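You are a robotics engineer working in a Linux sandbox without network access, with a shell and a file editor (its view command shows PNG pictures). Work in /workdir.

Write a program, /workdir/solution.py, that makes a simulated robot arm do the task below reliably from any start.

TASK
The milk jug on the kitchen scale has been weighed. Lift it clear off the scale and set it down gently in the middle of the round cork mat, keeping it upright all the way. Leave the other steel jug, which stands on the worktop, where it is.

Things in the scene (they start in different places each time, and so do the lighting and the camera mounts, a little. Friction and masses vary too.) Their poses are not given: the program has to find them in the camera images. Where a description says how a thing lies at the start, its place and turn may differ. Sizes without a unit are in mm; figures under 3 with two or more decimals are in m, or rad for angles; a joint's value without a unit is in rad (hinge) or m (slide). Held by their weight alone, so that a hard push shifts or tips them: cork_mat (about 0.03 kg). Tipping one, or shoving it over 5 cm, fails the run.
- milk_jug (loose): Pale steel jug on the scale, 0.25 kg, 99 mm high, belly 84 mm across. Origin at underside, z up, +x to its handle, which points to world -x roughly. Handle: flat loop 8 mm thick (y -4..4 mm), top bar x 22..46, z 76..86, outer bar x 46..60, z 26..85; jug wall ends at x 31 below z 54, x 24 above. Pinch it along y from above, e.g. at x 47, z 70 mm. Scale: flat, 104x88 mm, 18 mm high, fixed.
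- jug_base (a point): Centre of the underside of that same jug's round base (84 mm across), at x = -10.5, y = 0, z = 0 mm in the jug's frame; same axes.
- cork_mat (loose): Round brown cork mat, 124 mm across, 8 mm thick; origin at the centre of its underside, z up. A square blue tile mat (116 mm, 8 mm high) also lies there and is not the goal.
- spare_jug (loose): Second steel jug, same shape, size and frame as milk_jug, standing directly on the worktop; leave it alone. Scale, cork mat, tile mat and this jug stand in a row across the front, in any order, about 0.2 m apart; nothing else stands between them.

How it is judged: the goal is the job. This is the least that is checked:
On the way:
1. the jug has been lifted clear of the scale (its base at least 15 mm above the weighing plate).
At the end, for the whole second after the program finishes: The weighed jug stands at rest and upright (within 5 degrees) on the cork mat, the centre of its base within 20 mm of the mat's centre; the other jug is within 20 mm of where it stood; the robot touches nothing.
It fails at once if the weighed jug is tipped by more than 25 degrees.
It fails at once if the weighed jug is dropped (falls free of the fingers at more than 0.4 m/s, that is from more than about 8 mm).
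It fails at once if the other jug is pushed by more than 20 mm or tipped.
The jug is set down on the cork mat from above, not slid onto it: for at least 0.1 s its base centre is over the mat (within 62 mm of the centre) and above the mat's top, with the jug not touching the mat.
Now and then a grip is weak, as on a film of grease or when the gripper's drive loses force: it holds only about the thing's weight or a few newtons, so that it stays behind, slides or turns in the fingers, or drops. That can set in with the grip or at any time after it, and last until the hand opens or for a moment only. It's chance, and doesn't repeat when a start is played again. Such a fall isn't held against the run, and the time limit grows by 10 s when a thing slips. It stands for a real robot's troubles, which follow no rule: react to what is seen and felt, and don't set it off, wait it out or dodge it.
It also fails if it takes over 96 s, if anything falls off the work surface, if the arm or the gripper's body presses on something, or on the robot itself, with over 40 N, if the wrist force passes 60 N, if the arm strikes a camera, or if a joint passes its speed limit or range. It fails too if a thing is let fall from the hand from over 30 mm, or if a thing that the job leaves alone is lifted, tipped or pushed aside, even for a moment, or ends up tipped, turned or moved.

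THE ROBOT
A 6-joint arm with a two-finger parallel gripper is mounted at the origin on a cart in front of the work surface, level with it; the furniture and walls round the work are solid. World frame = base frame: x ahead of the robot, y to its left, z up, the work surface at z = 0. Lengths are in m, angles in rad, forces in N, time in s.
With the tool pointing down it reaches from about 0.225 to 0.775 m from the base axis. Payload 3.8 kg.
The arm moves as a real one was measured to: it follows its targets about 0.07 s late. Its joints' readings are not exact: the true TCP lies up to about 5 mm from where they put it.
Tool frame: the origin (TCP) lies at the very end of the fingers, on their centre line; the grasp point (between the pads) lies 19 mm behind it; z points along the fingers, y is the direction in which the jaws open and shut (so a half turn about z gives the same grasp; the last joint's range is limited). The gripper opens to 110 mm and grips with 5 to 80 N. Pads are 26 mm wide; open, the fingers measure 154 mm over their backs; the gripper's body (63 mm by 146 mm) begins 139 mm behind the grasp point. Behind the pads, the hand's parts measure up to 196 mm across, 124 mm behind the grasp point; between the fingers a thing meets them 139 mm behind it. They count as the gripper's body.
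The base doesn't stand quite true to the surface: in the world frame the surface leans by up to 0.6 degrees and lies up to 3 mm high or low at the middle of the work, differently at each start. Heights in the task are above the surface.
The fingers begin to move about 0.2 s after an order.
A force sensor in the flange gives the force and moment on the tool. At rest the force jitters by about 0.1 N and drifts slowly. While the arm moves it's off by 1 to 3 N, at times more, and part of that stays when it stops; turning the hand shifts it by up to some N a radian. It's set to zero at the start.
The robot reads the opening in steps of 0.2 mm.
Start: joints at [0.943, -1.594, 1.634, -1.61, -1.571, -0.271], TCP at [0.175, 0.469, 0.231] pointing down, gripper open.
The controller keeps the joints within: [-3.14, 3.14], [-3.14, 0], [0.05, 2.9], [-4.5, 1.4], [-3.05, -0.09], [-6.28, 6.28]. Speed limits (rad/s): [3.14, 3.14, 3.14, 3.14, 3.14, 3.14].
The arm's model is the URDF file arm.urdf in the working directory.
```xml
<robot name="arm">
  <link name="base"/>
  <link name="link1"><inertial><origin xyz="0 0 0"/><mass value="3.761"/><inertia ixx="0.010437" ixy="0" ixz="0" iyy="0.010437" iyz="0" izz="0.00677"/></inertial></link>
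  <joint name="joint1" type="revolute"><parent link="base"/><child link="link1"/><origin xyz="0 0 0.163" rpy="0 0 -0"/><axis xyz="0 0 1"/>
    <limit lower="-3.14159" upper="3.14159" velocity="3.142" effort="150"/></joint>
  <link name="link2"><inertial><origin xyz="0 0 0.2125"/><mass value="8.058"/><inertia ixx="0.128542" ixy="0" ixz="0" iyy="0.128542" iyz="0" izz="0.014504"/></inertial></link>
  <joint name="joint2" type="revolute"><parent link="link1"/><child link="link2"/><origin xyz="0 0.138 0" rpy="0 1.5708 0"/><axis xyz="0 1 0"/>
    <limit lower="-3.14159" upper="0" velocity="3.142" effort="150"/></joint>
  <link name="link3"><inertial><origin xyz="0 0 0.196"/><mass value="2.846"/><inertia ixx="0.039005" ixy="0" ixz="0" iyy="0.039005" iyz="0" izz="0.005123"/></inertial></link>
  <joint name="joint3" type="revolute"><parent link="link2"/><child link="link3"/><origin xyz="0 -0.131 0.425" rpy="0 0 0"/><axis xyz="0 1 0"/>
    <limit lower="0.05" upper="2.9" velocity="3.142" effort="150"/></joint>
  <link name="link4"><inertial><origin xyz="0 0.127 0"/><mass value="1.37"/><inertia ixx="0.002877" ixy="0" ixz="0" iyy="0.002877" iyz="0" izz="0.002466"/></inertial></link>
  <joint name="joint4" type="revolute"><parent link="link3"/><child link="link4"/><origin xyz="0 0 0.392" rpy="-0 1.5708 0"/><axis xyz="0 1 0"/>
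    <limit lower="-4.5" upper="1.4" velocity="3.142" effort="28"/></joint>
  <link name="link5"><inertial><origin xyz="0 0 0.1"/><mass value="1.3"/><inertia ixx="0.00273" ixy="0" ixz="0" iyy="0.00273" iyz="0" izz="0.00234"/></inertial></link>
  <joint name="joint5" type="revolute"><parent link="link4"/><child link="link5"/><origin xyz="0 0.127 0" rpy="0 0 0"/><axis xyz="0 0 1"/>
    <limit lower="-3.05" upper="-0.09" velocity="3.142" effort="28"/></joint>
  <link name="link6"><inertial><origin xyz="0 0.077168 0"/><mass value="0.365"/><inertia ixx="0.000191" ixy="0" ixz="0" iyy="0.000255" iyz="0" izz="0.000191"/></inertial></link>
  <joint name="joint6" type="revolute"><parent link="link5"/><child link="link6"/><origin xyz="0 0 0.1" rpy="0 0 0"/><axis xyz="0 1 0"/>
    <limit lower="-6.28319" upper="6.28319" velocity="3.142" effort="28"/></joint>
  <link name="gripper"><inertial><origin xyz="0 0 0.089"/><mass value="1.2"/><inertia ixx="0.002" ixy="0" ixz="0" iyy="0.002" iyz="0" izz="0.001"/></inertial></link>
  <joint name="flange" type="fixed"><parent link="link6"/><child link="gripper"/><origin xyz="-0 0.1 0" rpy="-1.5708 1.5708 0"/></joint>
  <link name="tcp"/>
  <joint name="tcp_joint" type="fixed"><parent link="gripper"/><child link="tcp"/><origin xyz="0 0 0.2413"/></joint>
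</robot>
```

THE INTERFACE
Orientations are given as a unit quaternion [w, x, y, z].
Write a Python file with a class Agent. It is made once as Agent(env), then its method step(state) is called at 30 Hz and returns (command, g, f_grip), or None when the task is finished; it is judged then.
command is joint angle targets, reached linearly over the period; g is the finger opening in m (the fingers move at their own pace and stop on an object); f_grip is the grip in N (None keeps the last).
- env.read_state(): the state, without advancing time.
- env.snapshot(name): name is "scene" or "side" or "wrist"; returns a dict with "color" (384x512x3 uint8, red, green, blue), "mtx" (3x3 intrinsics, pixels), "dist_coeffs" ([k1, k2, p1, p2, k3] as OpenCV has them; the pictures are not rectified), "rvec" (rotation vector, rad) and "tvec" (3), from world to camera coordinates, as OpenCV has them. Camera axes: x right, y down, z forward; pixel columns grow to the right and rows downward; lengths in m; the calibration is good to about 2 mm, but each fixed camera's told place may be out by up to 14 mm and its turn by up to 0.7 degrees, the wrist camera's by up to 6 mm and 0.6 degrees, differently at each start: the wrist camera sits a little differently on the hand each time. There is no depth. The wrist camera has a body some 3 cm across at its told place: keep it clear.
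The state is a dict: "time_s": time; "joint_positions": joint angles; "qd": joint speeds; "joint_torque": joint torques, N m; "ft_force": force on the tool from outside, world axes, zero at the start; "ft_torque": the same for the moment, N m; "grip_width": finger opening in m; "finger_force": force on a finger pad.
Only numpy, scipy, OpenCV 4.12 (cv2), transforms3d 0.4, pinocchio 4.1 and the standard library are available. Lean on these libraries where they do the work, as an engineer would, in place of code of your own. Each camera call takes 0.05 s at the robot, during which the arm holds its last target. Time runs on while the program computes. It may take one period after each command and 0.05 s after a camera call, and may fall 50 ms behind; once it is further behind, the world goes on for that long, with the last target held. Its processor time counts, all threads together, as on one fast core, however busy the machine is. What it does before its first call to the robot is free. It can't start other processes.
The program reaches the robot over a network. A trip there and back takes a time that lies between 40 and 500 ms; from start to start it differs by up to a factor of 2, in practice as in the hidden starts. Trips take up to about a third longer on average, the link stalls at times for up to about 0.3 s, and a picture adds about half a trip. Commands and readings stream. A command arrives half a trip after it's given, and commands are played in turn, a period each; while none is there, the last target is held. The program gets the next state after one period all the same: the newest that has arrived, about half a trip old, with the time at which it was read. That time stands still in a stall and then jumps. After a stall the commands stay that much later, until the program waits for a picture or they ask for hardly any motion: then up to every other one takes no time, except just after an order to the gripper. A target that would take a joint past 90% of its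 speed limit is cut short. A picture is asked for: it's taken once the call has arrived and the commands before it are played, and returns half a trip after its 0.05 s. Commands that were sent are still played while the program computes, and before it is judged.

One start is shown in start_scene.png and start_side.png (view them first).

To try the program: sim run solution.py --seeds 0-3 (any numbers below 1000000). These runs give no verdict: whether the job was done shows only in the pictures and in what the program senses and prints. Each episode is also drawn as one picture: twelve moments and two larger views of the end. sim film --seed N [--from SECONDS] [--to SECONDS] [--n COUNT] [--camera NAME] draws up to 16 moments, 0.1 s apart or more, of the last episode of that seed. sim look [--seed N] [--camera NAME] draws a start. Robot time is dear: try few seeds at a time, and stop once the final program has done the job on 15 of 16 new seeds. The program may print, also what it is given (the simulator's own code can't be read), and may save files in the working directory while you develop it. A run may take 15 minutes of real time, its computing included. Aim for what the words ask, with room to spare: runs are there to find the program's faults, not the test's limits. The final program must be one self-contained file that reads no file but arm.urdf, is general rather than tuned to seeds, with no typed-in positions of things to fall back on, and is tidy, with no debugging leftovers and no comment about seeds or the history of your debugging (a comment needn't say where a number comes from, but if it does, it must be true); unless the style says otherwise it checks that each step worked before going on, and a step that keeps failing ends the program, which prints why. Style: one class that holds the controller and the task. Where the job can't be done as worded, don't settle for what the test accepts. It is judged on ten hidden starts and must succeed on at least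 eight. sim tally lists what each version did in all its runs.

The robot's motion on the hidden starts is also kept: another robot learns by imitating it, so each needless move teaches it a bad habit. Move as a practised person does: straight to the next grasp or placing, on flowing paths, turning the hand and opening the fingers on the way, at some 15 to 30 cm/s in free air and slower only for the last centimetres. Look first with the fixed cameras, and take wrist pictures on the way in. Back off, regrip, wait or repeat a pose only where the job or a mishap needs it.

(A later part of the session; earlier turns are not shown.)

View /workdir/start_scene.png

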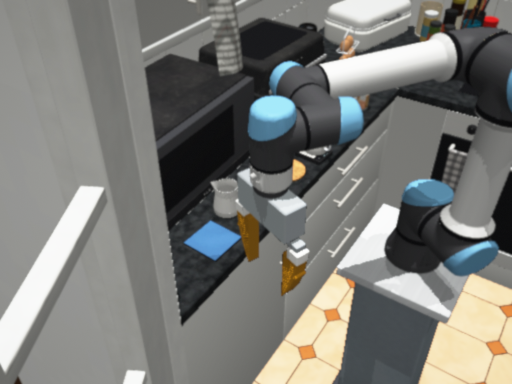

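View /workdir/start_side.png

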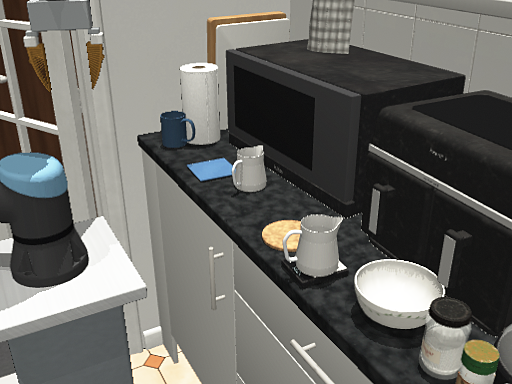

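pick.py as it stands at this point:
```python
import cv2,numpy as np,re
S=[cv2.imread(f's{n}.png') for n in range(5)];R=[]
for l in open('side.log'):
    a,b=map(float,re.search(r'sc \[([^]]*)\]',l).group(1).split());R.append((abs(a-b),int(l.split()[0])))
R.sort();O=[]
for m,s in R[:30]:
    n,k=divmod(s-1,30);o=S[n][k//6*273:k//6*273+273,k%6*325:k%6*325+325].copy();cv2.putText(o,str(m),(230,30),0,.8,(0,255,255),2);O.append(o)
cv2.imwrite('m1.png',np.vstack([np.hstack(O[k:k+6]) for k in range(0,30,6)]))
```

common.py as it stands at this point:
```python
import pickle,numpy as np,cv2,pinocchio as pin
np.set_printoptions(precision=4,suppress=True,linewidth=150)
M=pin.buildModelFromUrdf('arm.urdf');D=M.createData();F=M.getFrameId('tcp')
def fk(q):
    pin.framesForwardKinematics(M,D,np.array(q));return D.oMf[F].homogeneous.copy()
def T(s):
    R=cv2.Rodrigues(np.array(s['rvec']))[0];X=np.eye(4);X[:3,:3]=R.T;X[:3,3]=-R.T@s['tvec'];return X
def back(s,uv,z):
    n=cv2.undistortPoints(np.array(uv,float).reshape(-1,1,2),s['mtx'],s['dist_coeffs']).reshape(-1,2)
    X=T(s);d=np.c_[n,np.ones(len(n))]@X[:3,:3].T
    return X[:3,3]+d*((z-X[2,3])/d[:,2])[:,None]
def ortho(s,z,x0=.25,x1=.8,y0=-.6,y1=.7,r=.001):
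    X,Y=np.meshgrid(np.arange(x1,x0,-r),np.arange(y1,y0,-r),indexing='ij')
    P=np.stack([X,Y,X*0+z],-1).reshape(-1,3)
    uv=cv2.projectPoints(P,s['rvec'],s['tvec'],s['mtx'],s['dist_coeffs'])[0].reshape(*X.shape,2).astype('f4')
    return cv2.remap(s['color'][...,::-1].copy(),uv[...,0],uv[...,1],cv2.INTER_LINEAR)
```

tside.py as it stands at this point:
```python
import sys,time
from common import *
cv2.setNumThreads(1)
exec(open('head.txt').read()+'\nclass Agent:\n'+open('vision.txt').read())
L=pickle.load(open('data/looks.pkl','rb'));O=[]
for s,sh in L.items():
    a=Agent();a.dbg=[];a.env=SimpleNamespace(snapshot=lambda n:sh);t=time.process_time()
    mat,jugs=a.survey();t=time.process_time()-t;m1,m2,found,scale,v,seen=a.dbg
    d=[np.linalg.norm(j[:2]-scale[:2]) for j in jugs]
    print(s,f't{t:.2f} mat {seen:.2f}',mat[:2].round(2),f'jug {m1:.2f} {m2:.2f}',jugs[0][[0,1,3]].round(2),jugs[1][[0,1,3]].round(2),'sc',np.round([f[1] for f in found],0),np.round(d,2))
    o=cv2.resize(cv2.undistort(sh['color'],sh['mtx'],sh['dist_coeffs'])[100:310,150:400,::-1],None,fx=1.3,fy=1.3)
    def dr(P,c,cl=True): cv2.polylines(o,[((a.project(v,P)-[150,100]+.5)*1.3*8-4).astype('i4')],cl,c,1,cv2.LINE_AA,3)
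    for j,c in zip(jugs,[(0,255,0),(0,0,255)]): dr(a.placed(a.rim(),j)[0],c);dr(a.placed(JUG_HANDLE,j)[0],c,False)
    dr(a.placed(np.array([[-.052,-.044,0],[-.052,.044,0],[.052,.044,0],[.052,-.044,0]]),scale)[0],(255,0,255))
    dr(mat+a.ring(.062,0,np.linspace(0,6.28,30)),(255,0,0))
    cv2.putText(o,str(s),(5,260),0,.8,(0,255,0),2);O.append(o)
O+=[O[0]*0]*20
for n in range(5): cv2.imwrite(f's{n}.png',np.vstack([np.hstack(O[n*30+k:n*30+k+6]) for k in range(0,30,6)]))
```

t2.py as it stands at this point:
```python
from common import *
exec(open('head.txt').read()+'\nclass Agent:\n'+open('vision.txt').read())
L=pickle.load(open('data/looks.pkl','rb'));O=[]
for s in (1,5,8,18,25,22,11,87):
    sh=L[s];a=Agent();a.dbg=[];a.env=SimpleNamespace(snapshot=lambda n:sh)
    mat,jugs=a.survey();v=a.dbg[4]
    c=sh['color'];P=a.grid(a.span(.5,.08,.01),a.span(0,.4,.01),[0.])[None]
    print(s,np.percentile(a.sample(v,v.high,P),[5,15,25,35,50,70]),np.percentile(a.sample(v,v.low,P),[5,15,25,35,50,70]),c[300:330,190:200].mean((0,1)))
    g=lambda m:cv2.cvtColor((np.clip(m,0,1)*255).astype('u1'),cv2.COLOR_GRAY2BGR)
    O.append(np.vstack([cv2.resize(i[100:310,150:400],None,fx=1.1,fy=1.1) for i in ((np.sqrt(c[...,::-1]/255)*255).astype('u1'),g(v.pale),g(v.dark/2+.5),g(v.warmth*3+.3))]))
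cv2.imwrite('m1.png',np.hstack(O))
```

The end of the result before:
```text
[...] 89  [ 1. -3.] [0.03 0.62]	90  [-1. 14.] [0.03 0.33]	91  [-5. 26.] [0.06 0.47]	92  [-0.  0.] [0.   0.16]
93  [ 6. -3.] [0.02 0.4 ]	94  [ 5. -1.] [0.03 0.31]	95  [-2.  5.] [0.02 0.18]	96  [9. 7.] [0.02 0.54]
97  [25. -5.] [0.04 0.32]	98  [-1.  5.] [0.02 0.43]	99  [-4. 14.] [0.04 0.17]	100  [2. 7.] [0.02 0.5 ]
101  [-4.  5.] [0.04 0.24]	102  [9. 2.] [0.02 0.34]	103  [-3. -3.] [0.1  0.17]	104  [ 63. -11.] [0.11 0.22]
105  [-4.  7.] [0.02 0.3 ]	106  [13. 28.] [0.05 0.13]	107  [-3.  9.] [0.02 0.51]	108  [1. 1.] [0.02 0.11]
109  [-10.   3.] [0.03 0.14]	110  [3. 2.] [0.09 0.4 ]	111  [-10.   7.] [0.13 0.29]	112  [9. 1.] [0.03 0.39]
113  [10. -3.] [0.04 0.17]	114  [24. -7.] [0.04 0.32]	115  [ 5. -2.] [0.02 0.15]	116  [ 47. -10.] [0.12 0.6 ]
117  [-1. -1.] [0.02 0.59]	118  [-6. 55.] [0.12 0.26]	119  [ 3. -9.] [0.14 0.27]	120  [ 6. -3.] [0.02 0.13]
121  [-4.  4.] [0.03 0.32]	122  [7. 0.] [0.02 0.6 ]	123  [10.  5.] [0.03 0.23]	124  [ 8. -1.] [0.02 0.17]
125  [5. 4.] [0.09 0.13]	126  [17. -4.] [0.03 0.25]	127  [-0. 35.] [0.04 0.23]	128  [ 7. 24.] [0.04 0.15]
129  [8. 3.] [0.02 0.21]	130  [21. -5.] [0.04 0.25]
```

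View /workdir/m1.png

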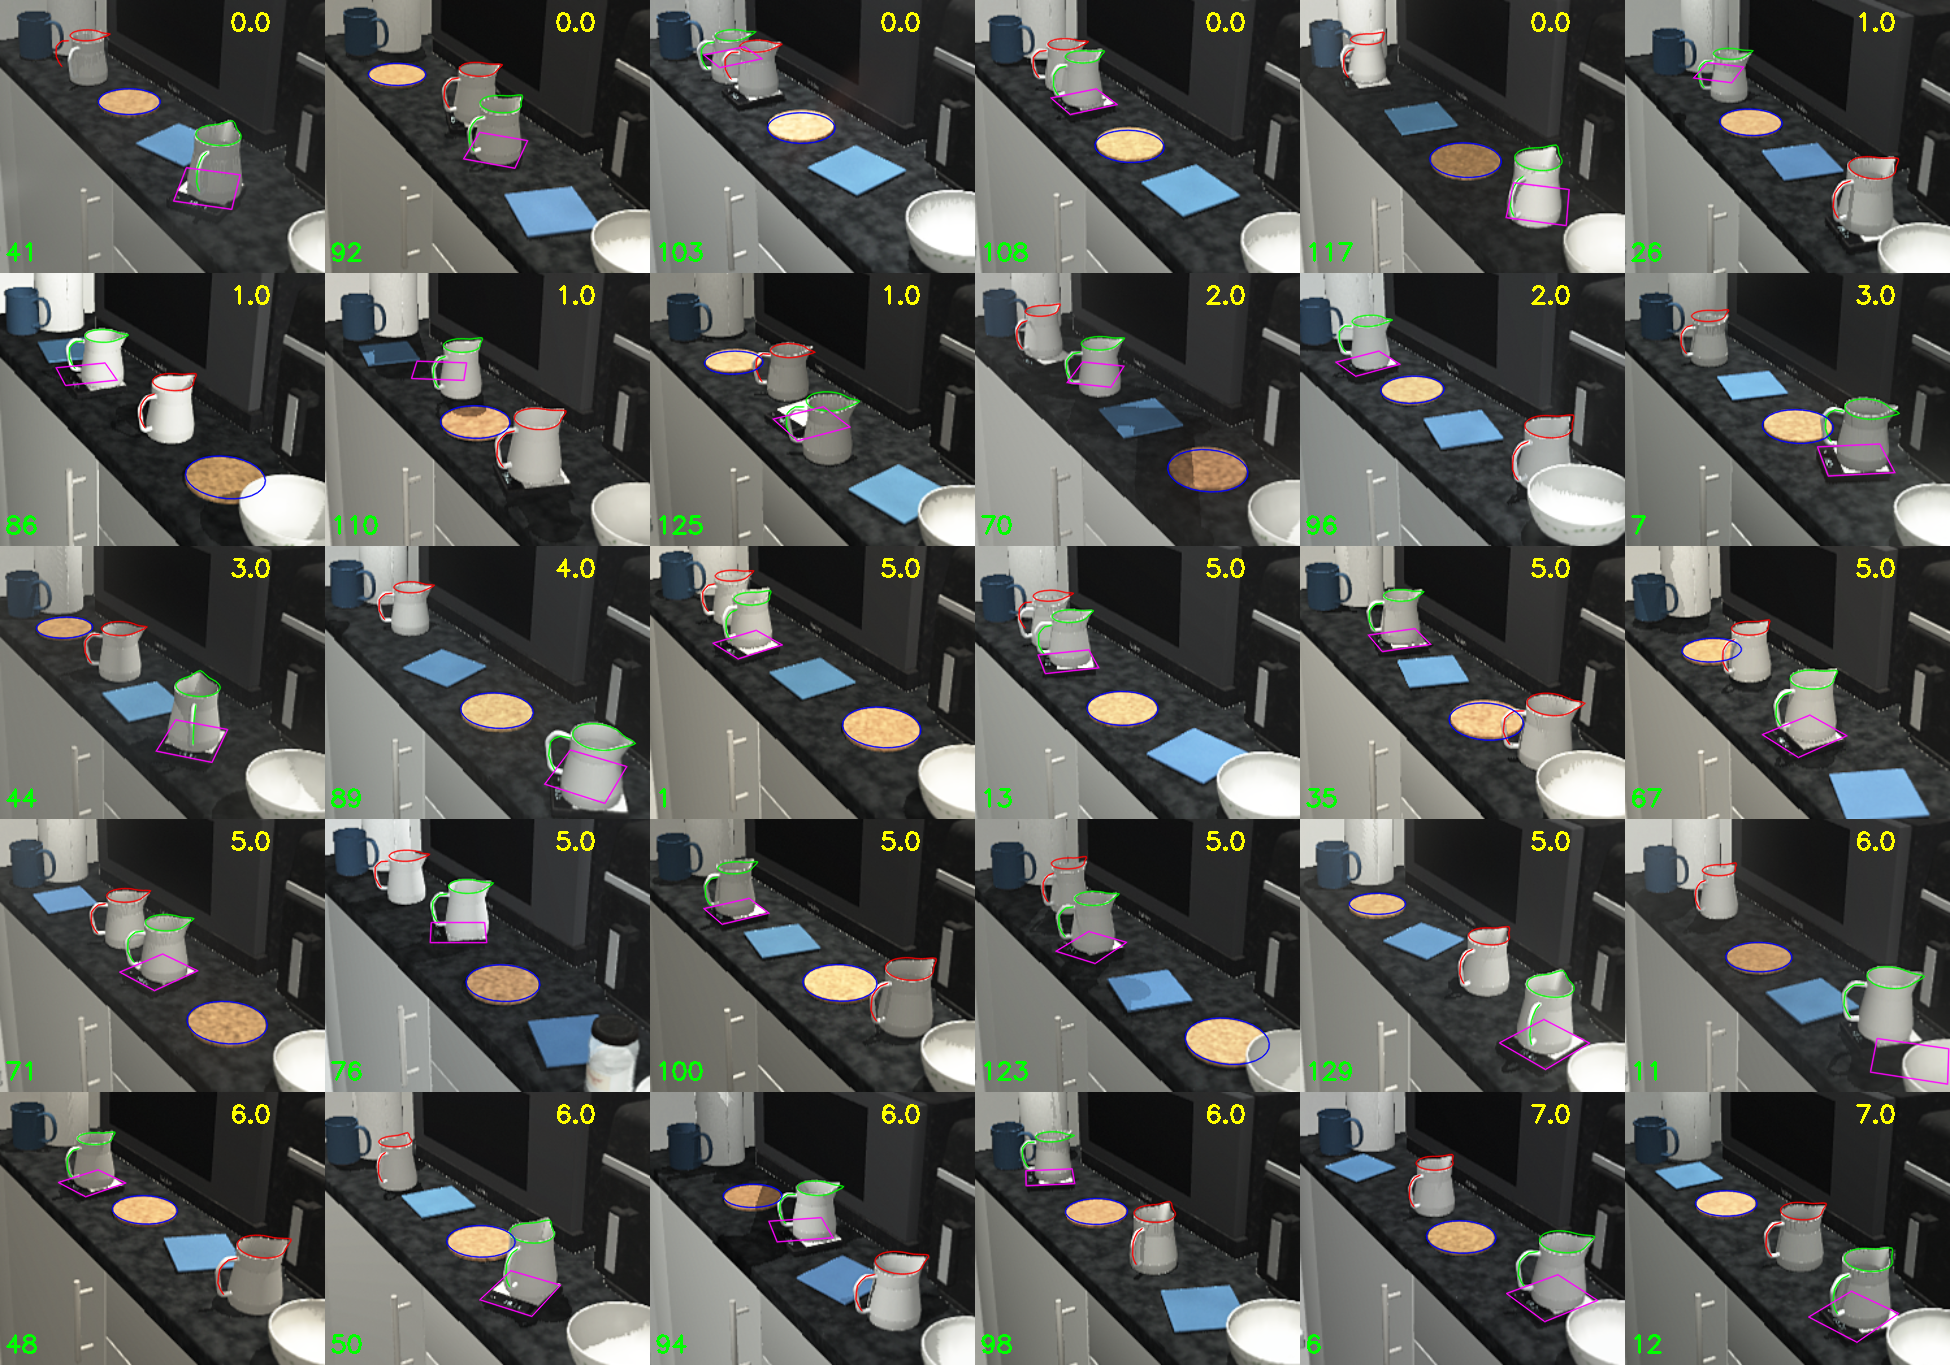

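```bash
cd /workdir; python - <<'E'
s=open('vision.txt').read()
s=s.replace('''    def jug_outline_score(self, view, poses):
        """How well a jug's body, pale on a darker ground, matches at each pose in a slanting view."""
        def outline(grow):''','''    def jug_outline(self, view, poses, grows):
        """The outline of a jug's body in a slanting view, at each pose and grown by each margin."""
        def outline(grow):''')
a=s.index('        inner, outer = (self.placed(outline(grow)');b=s.index('    def jug_yaw')
s=s[:a]+'''        return [self.placed(outline(grow), poses) for grow in grows]

    def jug_blob_score(self, view, poses):
        """Coarse match: a pale body on a darker ground."""
        core, inner, outer = self.jug_outline(view, poses, (-0.025, -0.004, 0.004))
        pale = self.sample(view, view.pale, inner)
        edges = self.sample(view, view.clear, inner) * (pale - self.sample(view, view.pale, outer))
        return (edges + pale + self.sample(view, view.pale, core)).mean(axis=1)

    def jug_edge_score(self, view, poses):
        """Fine match: a step in brightness, either way, all along the outline."""
        inner, outer = self.jug_outline(view, poses, (-0.002, 0.002))
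        step = np.log(self.sample(view, view.low, inner) / self.sample(view, view.low, outer))
        return (self.sample(view, view.clear, inner) * np.tanh(np.abs(step) / 0.5)).mean(axis=1)

'''+s[b:]
s=s.replace('self.jug_outline_score(view, poses))]','self.jug_blob_score(view, poses))]')
s=s.replace('''            jug, match = self.polish(lambda p: self.jug_outline_score(view, p), best, [0.004, 0.004, 0, 0])
''','''            near = self.grid(self.span(best[0], 0.016, 0.002), self.span(best[1], 0.03, 0.002), best[2:3], [0.0])
            jug = near[np.argmax(self.jug_edge_score(view, near) + 0.3 * self.jug_blob_score(view, near))]
            match = self.jug_blob_score(view, jug)[0]
''')
s=s.replace("return (self.sample(view, white, self.placed(plate","return (1.5 * self.sample(view, white, self.placed(plate").replace("0.7 * ","0.5 * ")
s=s.replace('''        hull = cv2.convexHull(np.round(self.project(view, points)).astype(np.int32))
        cv2.fillConvexPoly(view.clear, hull, 0.0)
        cv2.polylines(view.clear, [hull], True, 0.0, 2)
''','''        hull = cv2.convexHull(np.round(16 * self.project(view, points)).astype(np.int32))
        cv2.fillConvexPoly(view.clear, hull, 0.0, shift=4)
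''')
open('vision.txt','w').write(s)
E
OMP_NUM_THREADS=1 python tside.py > side.log; head -1 side.log; python pick.py; grep -o 'jug [0-9. ]*' side.log | awk '{print $3}' | sort | head -4
```

View /workdir/m1.png

```text
1 t0.32 mat 0.74 [ 0.52 -0.23] jug 2.42 2.25 [0.49 0.17 0.2 ] [ 0.51  0.28 -0.05] sc [20. -1.] [0.04 0.16]
1.95
2.02
2.08
2.08
```

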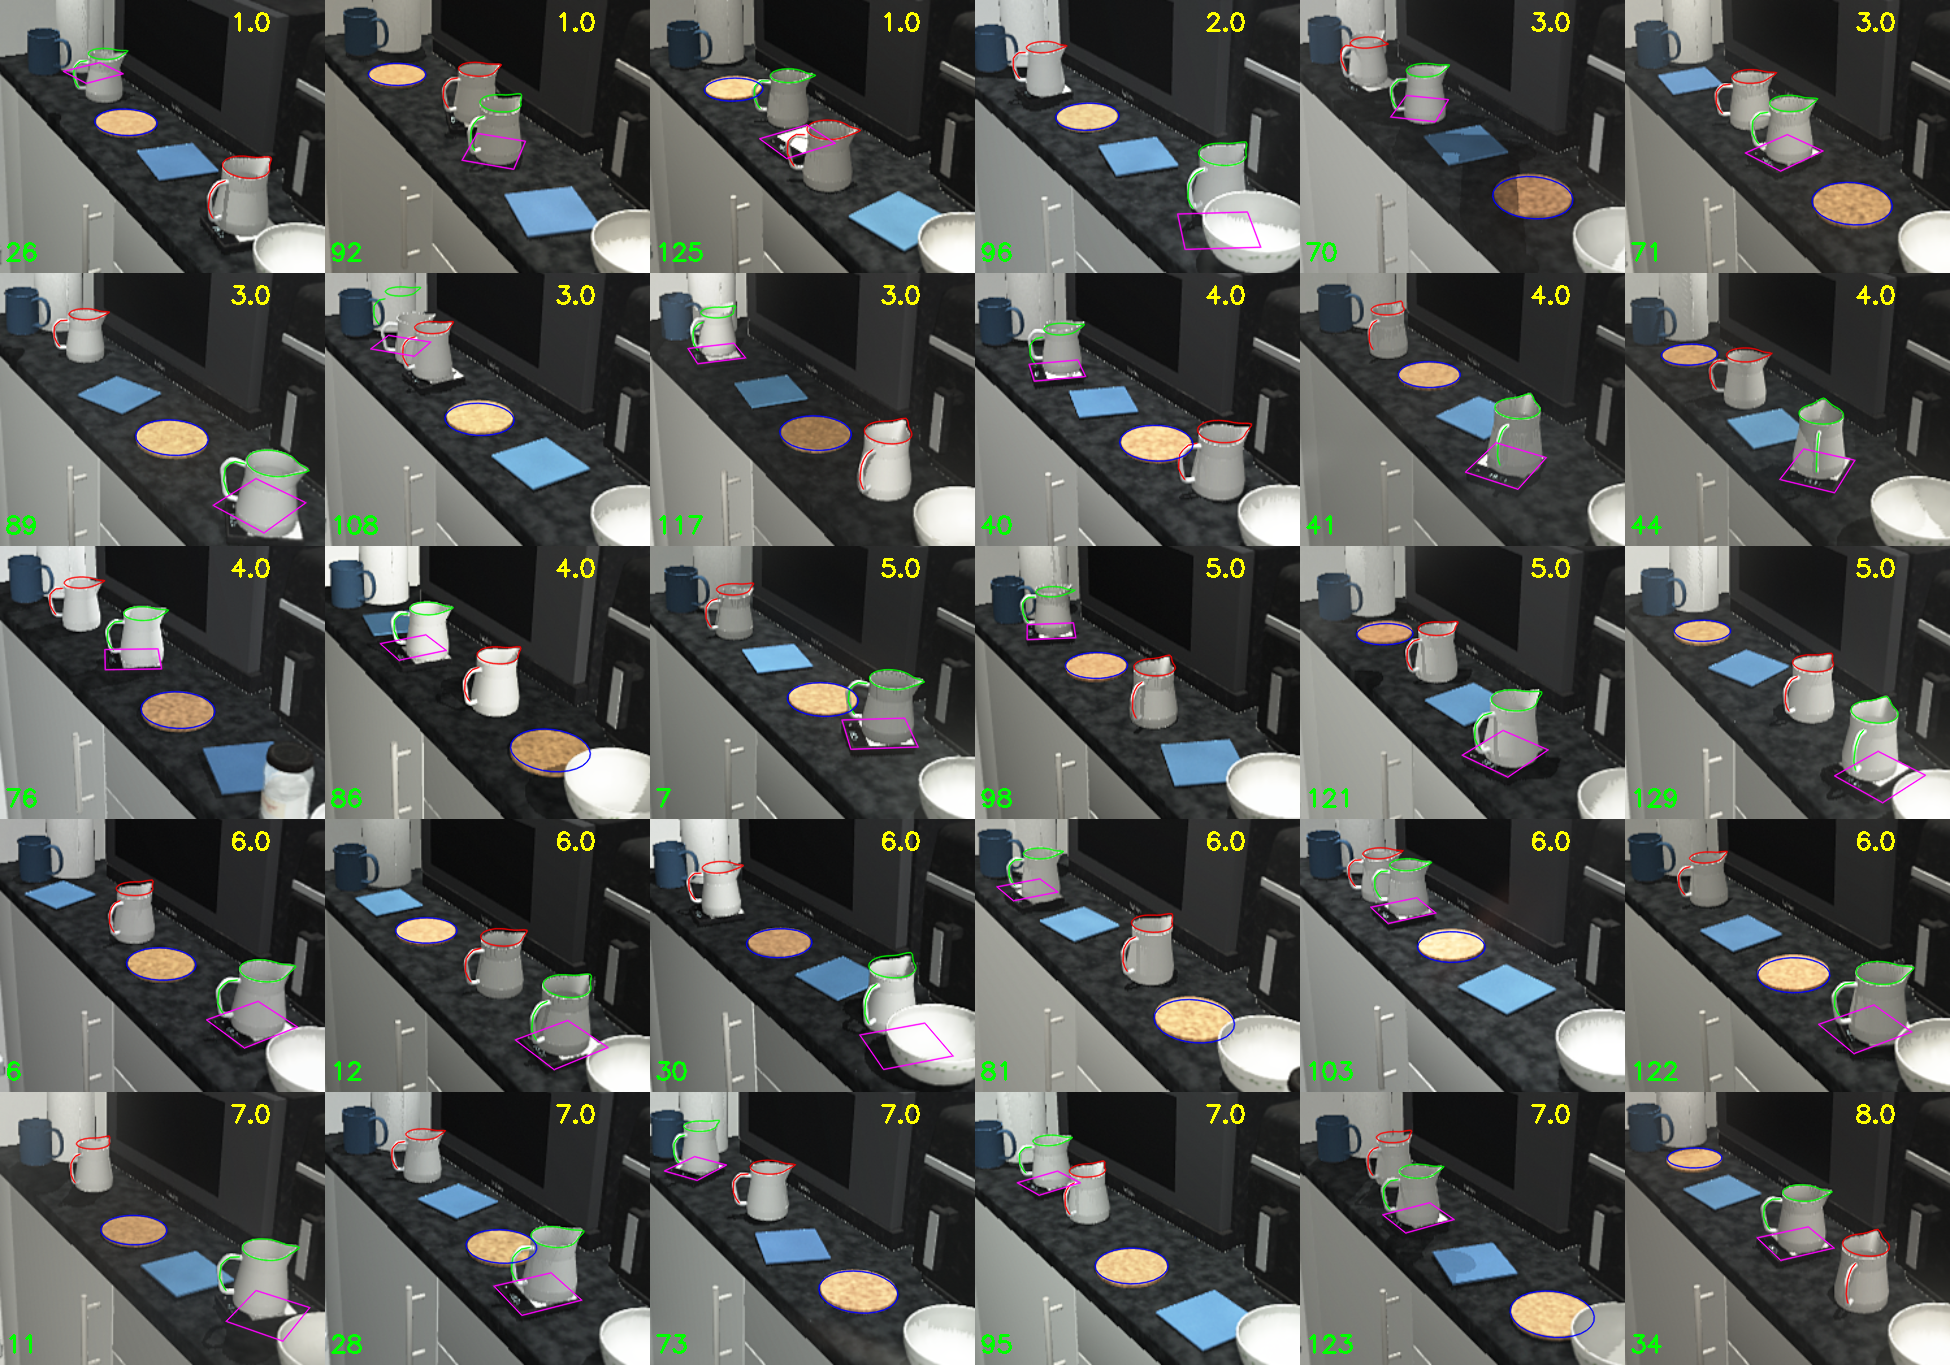

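```bash
cd /workdir; cat > t2.py <<'E'
from common import *
import sys
exec(open('head.txt').read()+'\nclass Agent:\n'+open('vision.txt').read())
L=pickle.load(open('data/looks.pkl','rb'));O=[]
for s,x,y in ((7,285,195),(26,300,215),(30,300,215),(44,280,195),(70,170,105),(108,175,115)):
    sh=L[s];a=Agent();a.dbg=[];a.env=SimpleNamespace(snapshot=lambda n:sh)
    mat,jugs=a.survey();v=a.dbg[4];print(a.dbg[2])
    c=cv2.undistort(sh['color'],sh['mtx'],sh['dist_coeffs'])
    g=lambda m:(np.dstack([np.clip(m,0,1)*255]*3)*np.dstack([v.clear*.6+.4,v.clear*.6+.4,v.clear*0+1])+np.dstack([0*m,0*m,60*(1-v.clear)])).clip(0,255).astype('u1')
    O.append(np.vstack([cv2.resize(i[y:y+90,x:x+80],None,fx=4,fy=4,interpolation=0) for i in ((np.sqrt(c[...,::-1]/255)*255).astype('u1'),g(v.pale),g(v.dark/2+.5))]))
cv2.imwrite('m1.png',np.hstack(O))
E
python t2.py
```

View /workdir/m1.png

```text
[(array([ 0.5155, -0.2331,  0.018 , -0.4312]), np.float64(4.727658715751311)), (array([ 0.5237,  0.3651,  0.018 , -0.0186]), np.float64(-0.357331822790818))]
[(array([ 0.4954, -0.2969,  0.018 , -0.522 ]), np.float64(2.3058006808431273)), (array([0.5496, 0.3742, 0.018 , 0.2091]), np.float64(3.0932629123523787))]
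[(array([ 0.4778, -0.3526,  0.018 , -0.2635]), np.float64(8.706464455638137)), (array([0.4863, 0.2823, 0.018 , 0.8219]), np.float64(2.7056687089509968))]
[(array([ 0.4677, -0.2138,  0.018 ,  0.6372]), np.float64(1.4426896307836312)), (array([0.4952, 0.0993, 0.018 , 0.5495]), np.float64(-2.533339939368611))]
[(array([0.5021, 0.1122, 0.018 , 0.7956]), np.float64(-1.4041728401789149)), (array([0.4839, 0.3314, 0.018 , 0.7797]), np.float64(-3.9624667941585834))]
[(array([0.4954, 0.1592, 0.018 , 0.0359]), np.float64(23.14100531776769)), (array([ 0.5017,  0.3289,  0.018 , -0.8698]), np.float64(26.093965617730888))]
```

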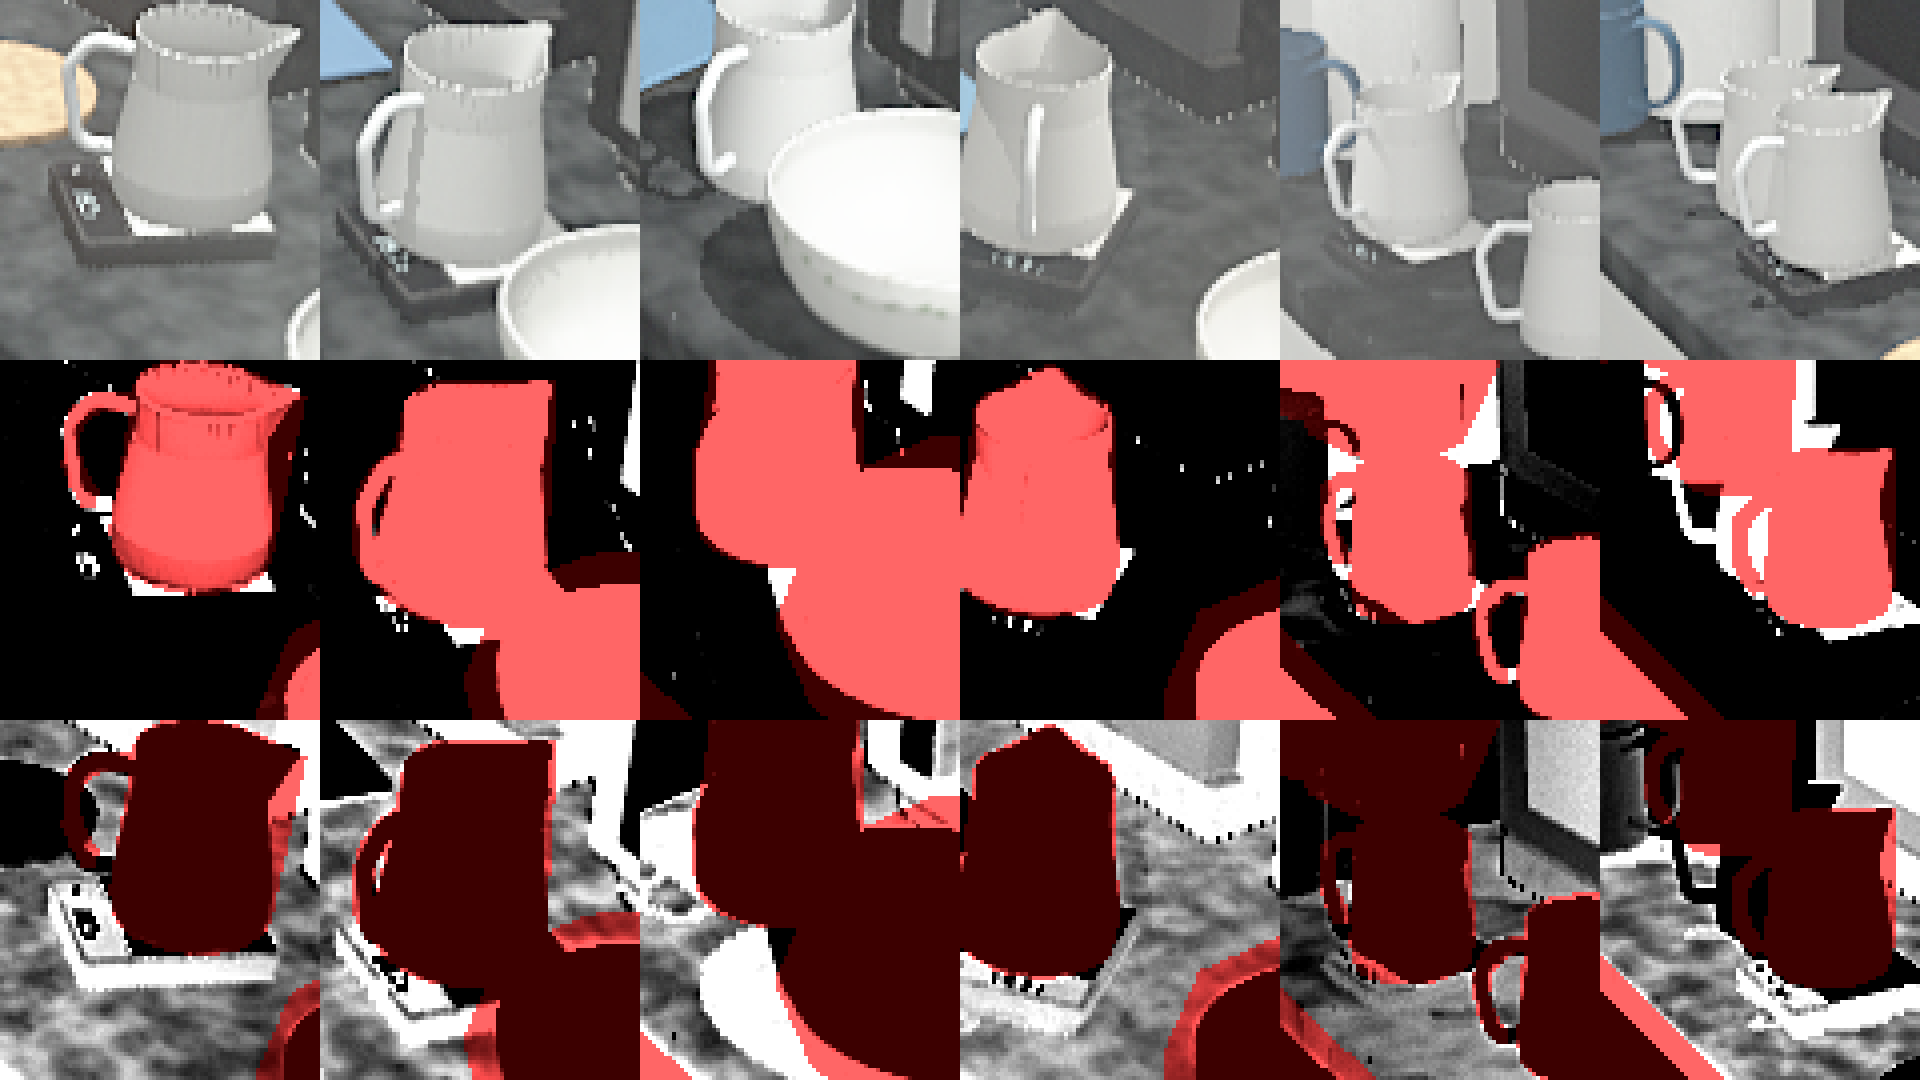

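```bash
cd /workdir; python - <<'E'
s=open('vision.txt').read()
a=s.index('        top = self.grid(np.linspace(-0.047');b=s.index('        poses = self.grid(self.span(jug[0], BESIDE')
s=s[:a]+'''        def rectangle(x0, x1, half_y, z):
            return np.vstack([self.grid(np.linspace(x0, x1, 8), [-half_y, half_y], [z]),
                              self.grid([x0, x1], np.linspace(-half_y, half_y, 8), [z])])

        plate = np.vstack([rectangle(-0.021, 0.043, 0.035, 0.0), rectangle(-0.011, 0.033, 0.025, 0.0)[::2]])
        panel = self.grid([-0.045, -0.033], np.linspace(-0.036, 0.036, 6), [0.0])
        digits = self.grid([-0.039], np.linspace(-0.016, 0.016, 5), [0.0])
        walls = rectangle(-0.052, 0.052, 0.044, -0.009)
        around = rectangle(-0.059, 0.059, 0.051, -SCALE_HEIGHT)
        dark = cv2.morphologyEx(view.dark, cv2.MORPH_CLOSE, np.ones((3, 3)))
        white, black = view.clear * (2 * view.pale - 1), view.clear * (dark - 0.3)
        lit = cv2.dilate(view.clear * view.pale * (dark > -0.5), np.ones((2, 2)))
        ground = view.clear * (-view.pale - 0.5 * np.maximum(dark - 0.2, 0))

        def score(poses):
            def seen(image, shape):
                return self.sample(view, image, self.placed(shape, poses))

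            sides = self.placed(walls, poses)[..., :2]
            facing = np.sum((sides - poses[:, None, :2]) * (view.eye[:2] - sides), axis=-1) > 0
            apart = np.linalg.norm(poses[:, :2] - jug[:2], axis=1) > 0.05
            return (1.5 * seen(white, plate).sum(axis=1) + 0.5 * seen(black, panel).sum(axis=1)
                    + 1.5 * seen(lit, digits).sum(axis=1) + (facing * seen(black, walls)).sum(axis=1)
                    + seen(ground, around).sum(axis=1) - 3 * apart - penalty(poses))

'''+s[b:]
s=s.replace('''            best = poses[np.argmax(self.jug_blob_score(view, poses))]
            near = self.grid(self.span(best[0], 0.016, 0.002), self.span(best[1], 0.03, 0.002), best[2:3], [0.0])
            jug = near[np.argmax(self.jug_edge_score(view, near) + 0.3 * self.jug_blob_score(view, near))]
''','''            likely = poses[np.argsort(self.jug_blob_score(view, poses))[-120:]]
            near = (likely[:, None] + self.grid([-0.0017, 0, 0.0017], [-0.0023, 0, 0.0023], [0], [0])).reshape(-1, 4)
            jug = near[np.argmax(self.jug_edge_score(view, near) + 0.5 * self.jug_blob_score(view, near))]
''')
s=s.replace('''        view.clear[cv2.dist''','''        view.clear[(pale > 0) & (cv2.dist''').replace("< 0.06 * pixels_per_m] = 0","< 0.075 * pixels_per_m)] = 0")
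open('vision.txt','w').write(s)
E
OMP_NUM_THREADS=1 python tside.py > side.log; head -1 side.log; python pick.py; grep -o 'jug [0-9. ]*' side.log | awk '{print $3}' | sort | head -4
```

View /workdir/m1.png

```text
1 t0.40 mat 0.74 [ 0.52 -0.23] jug 2.51 2.25 [0.49 0.15 0.25] [ 0.51  0.28 -0.05] sc [14. -0.] [0.02 0.16]
2.09
2.10
2.12
2.14
```

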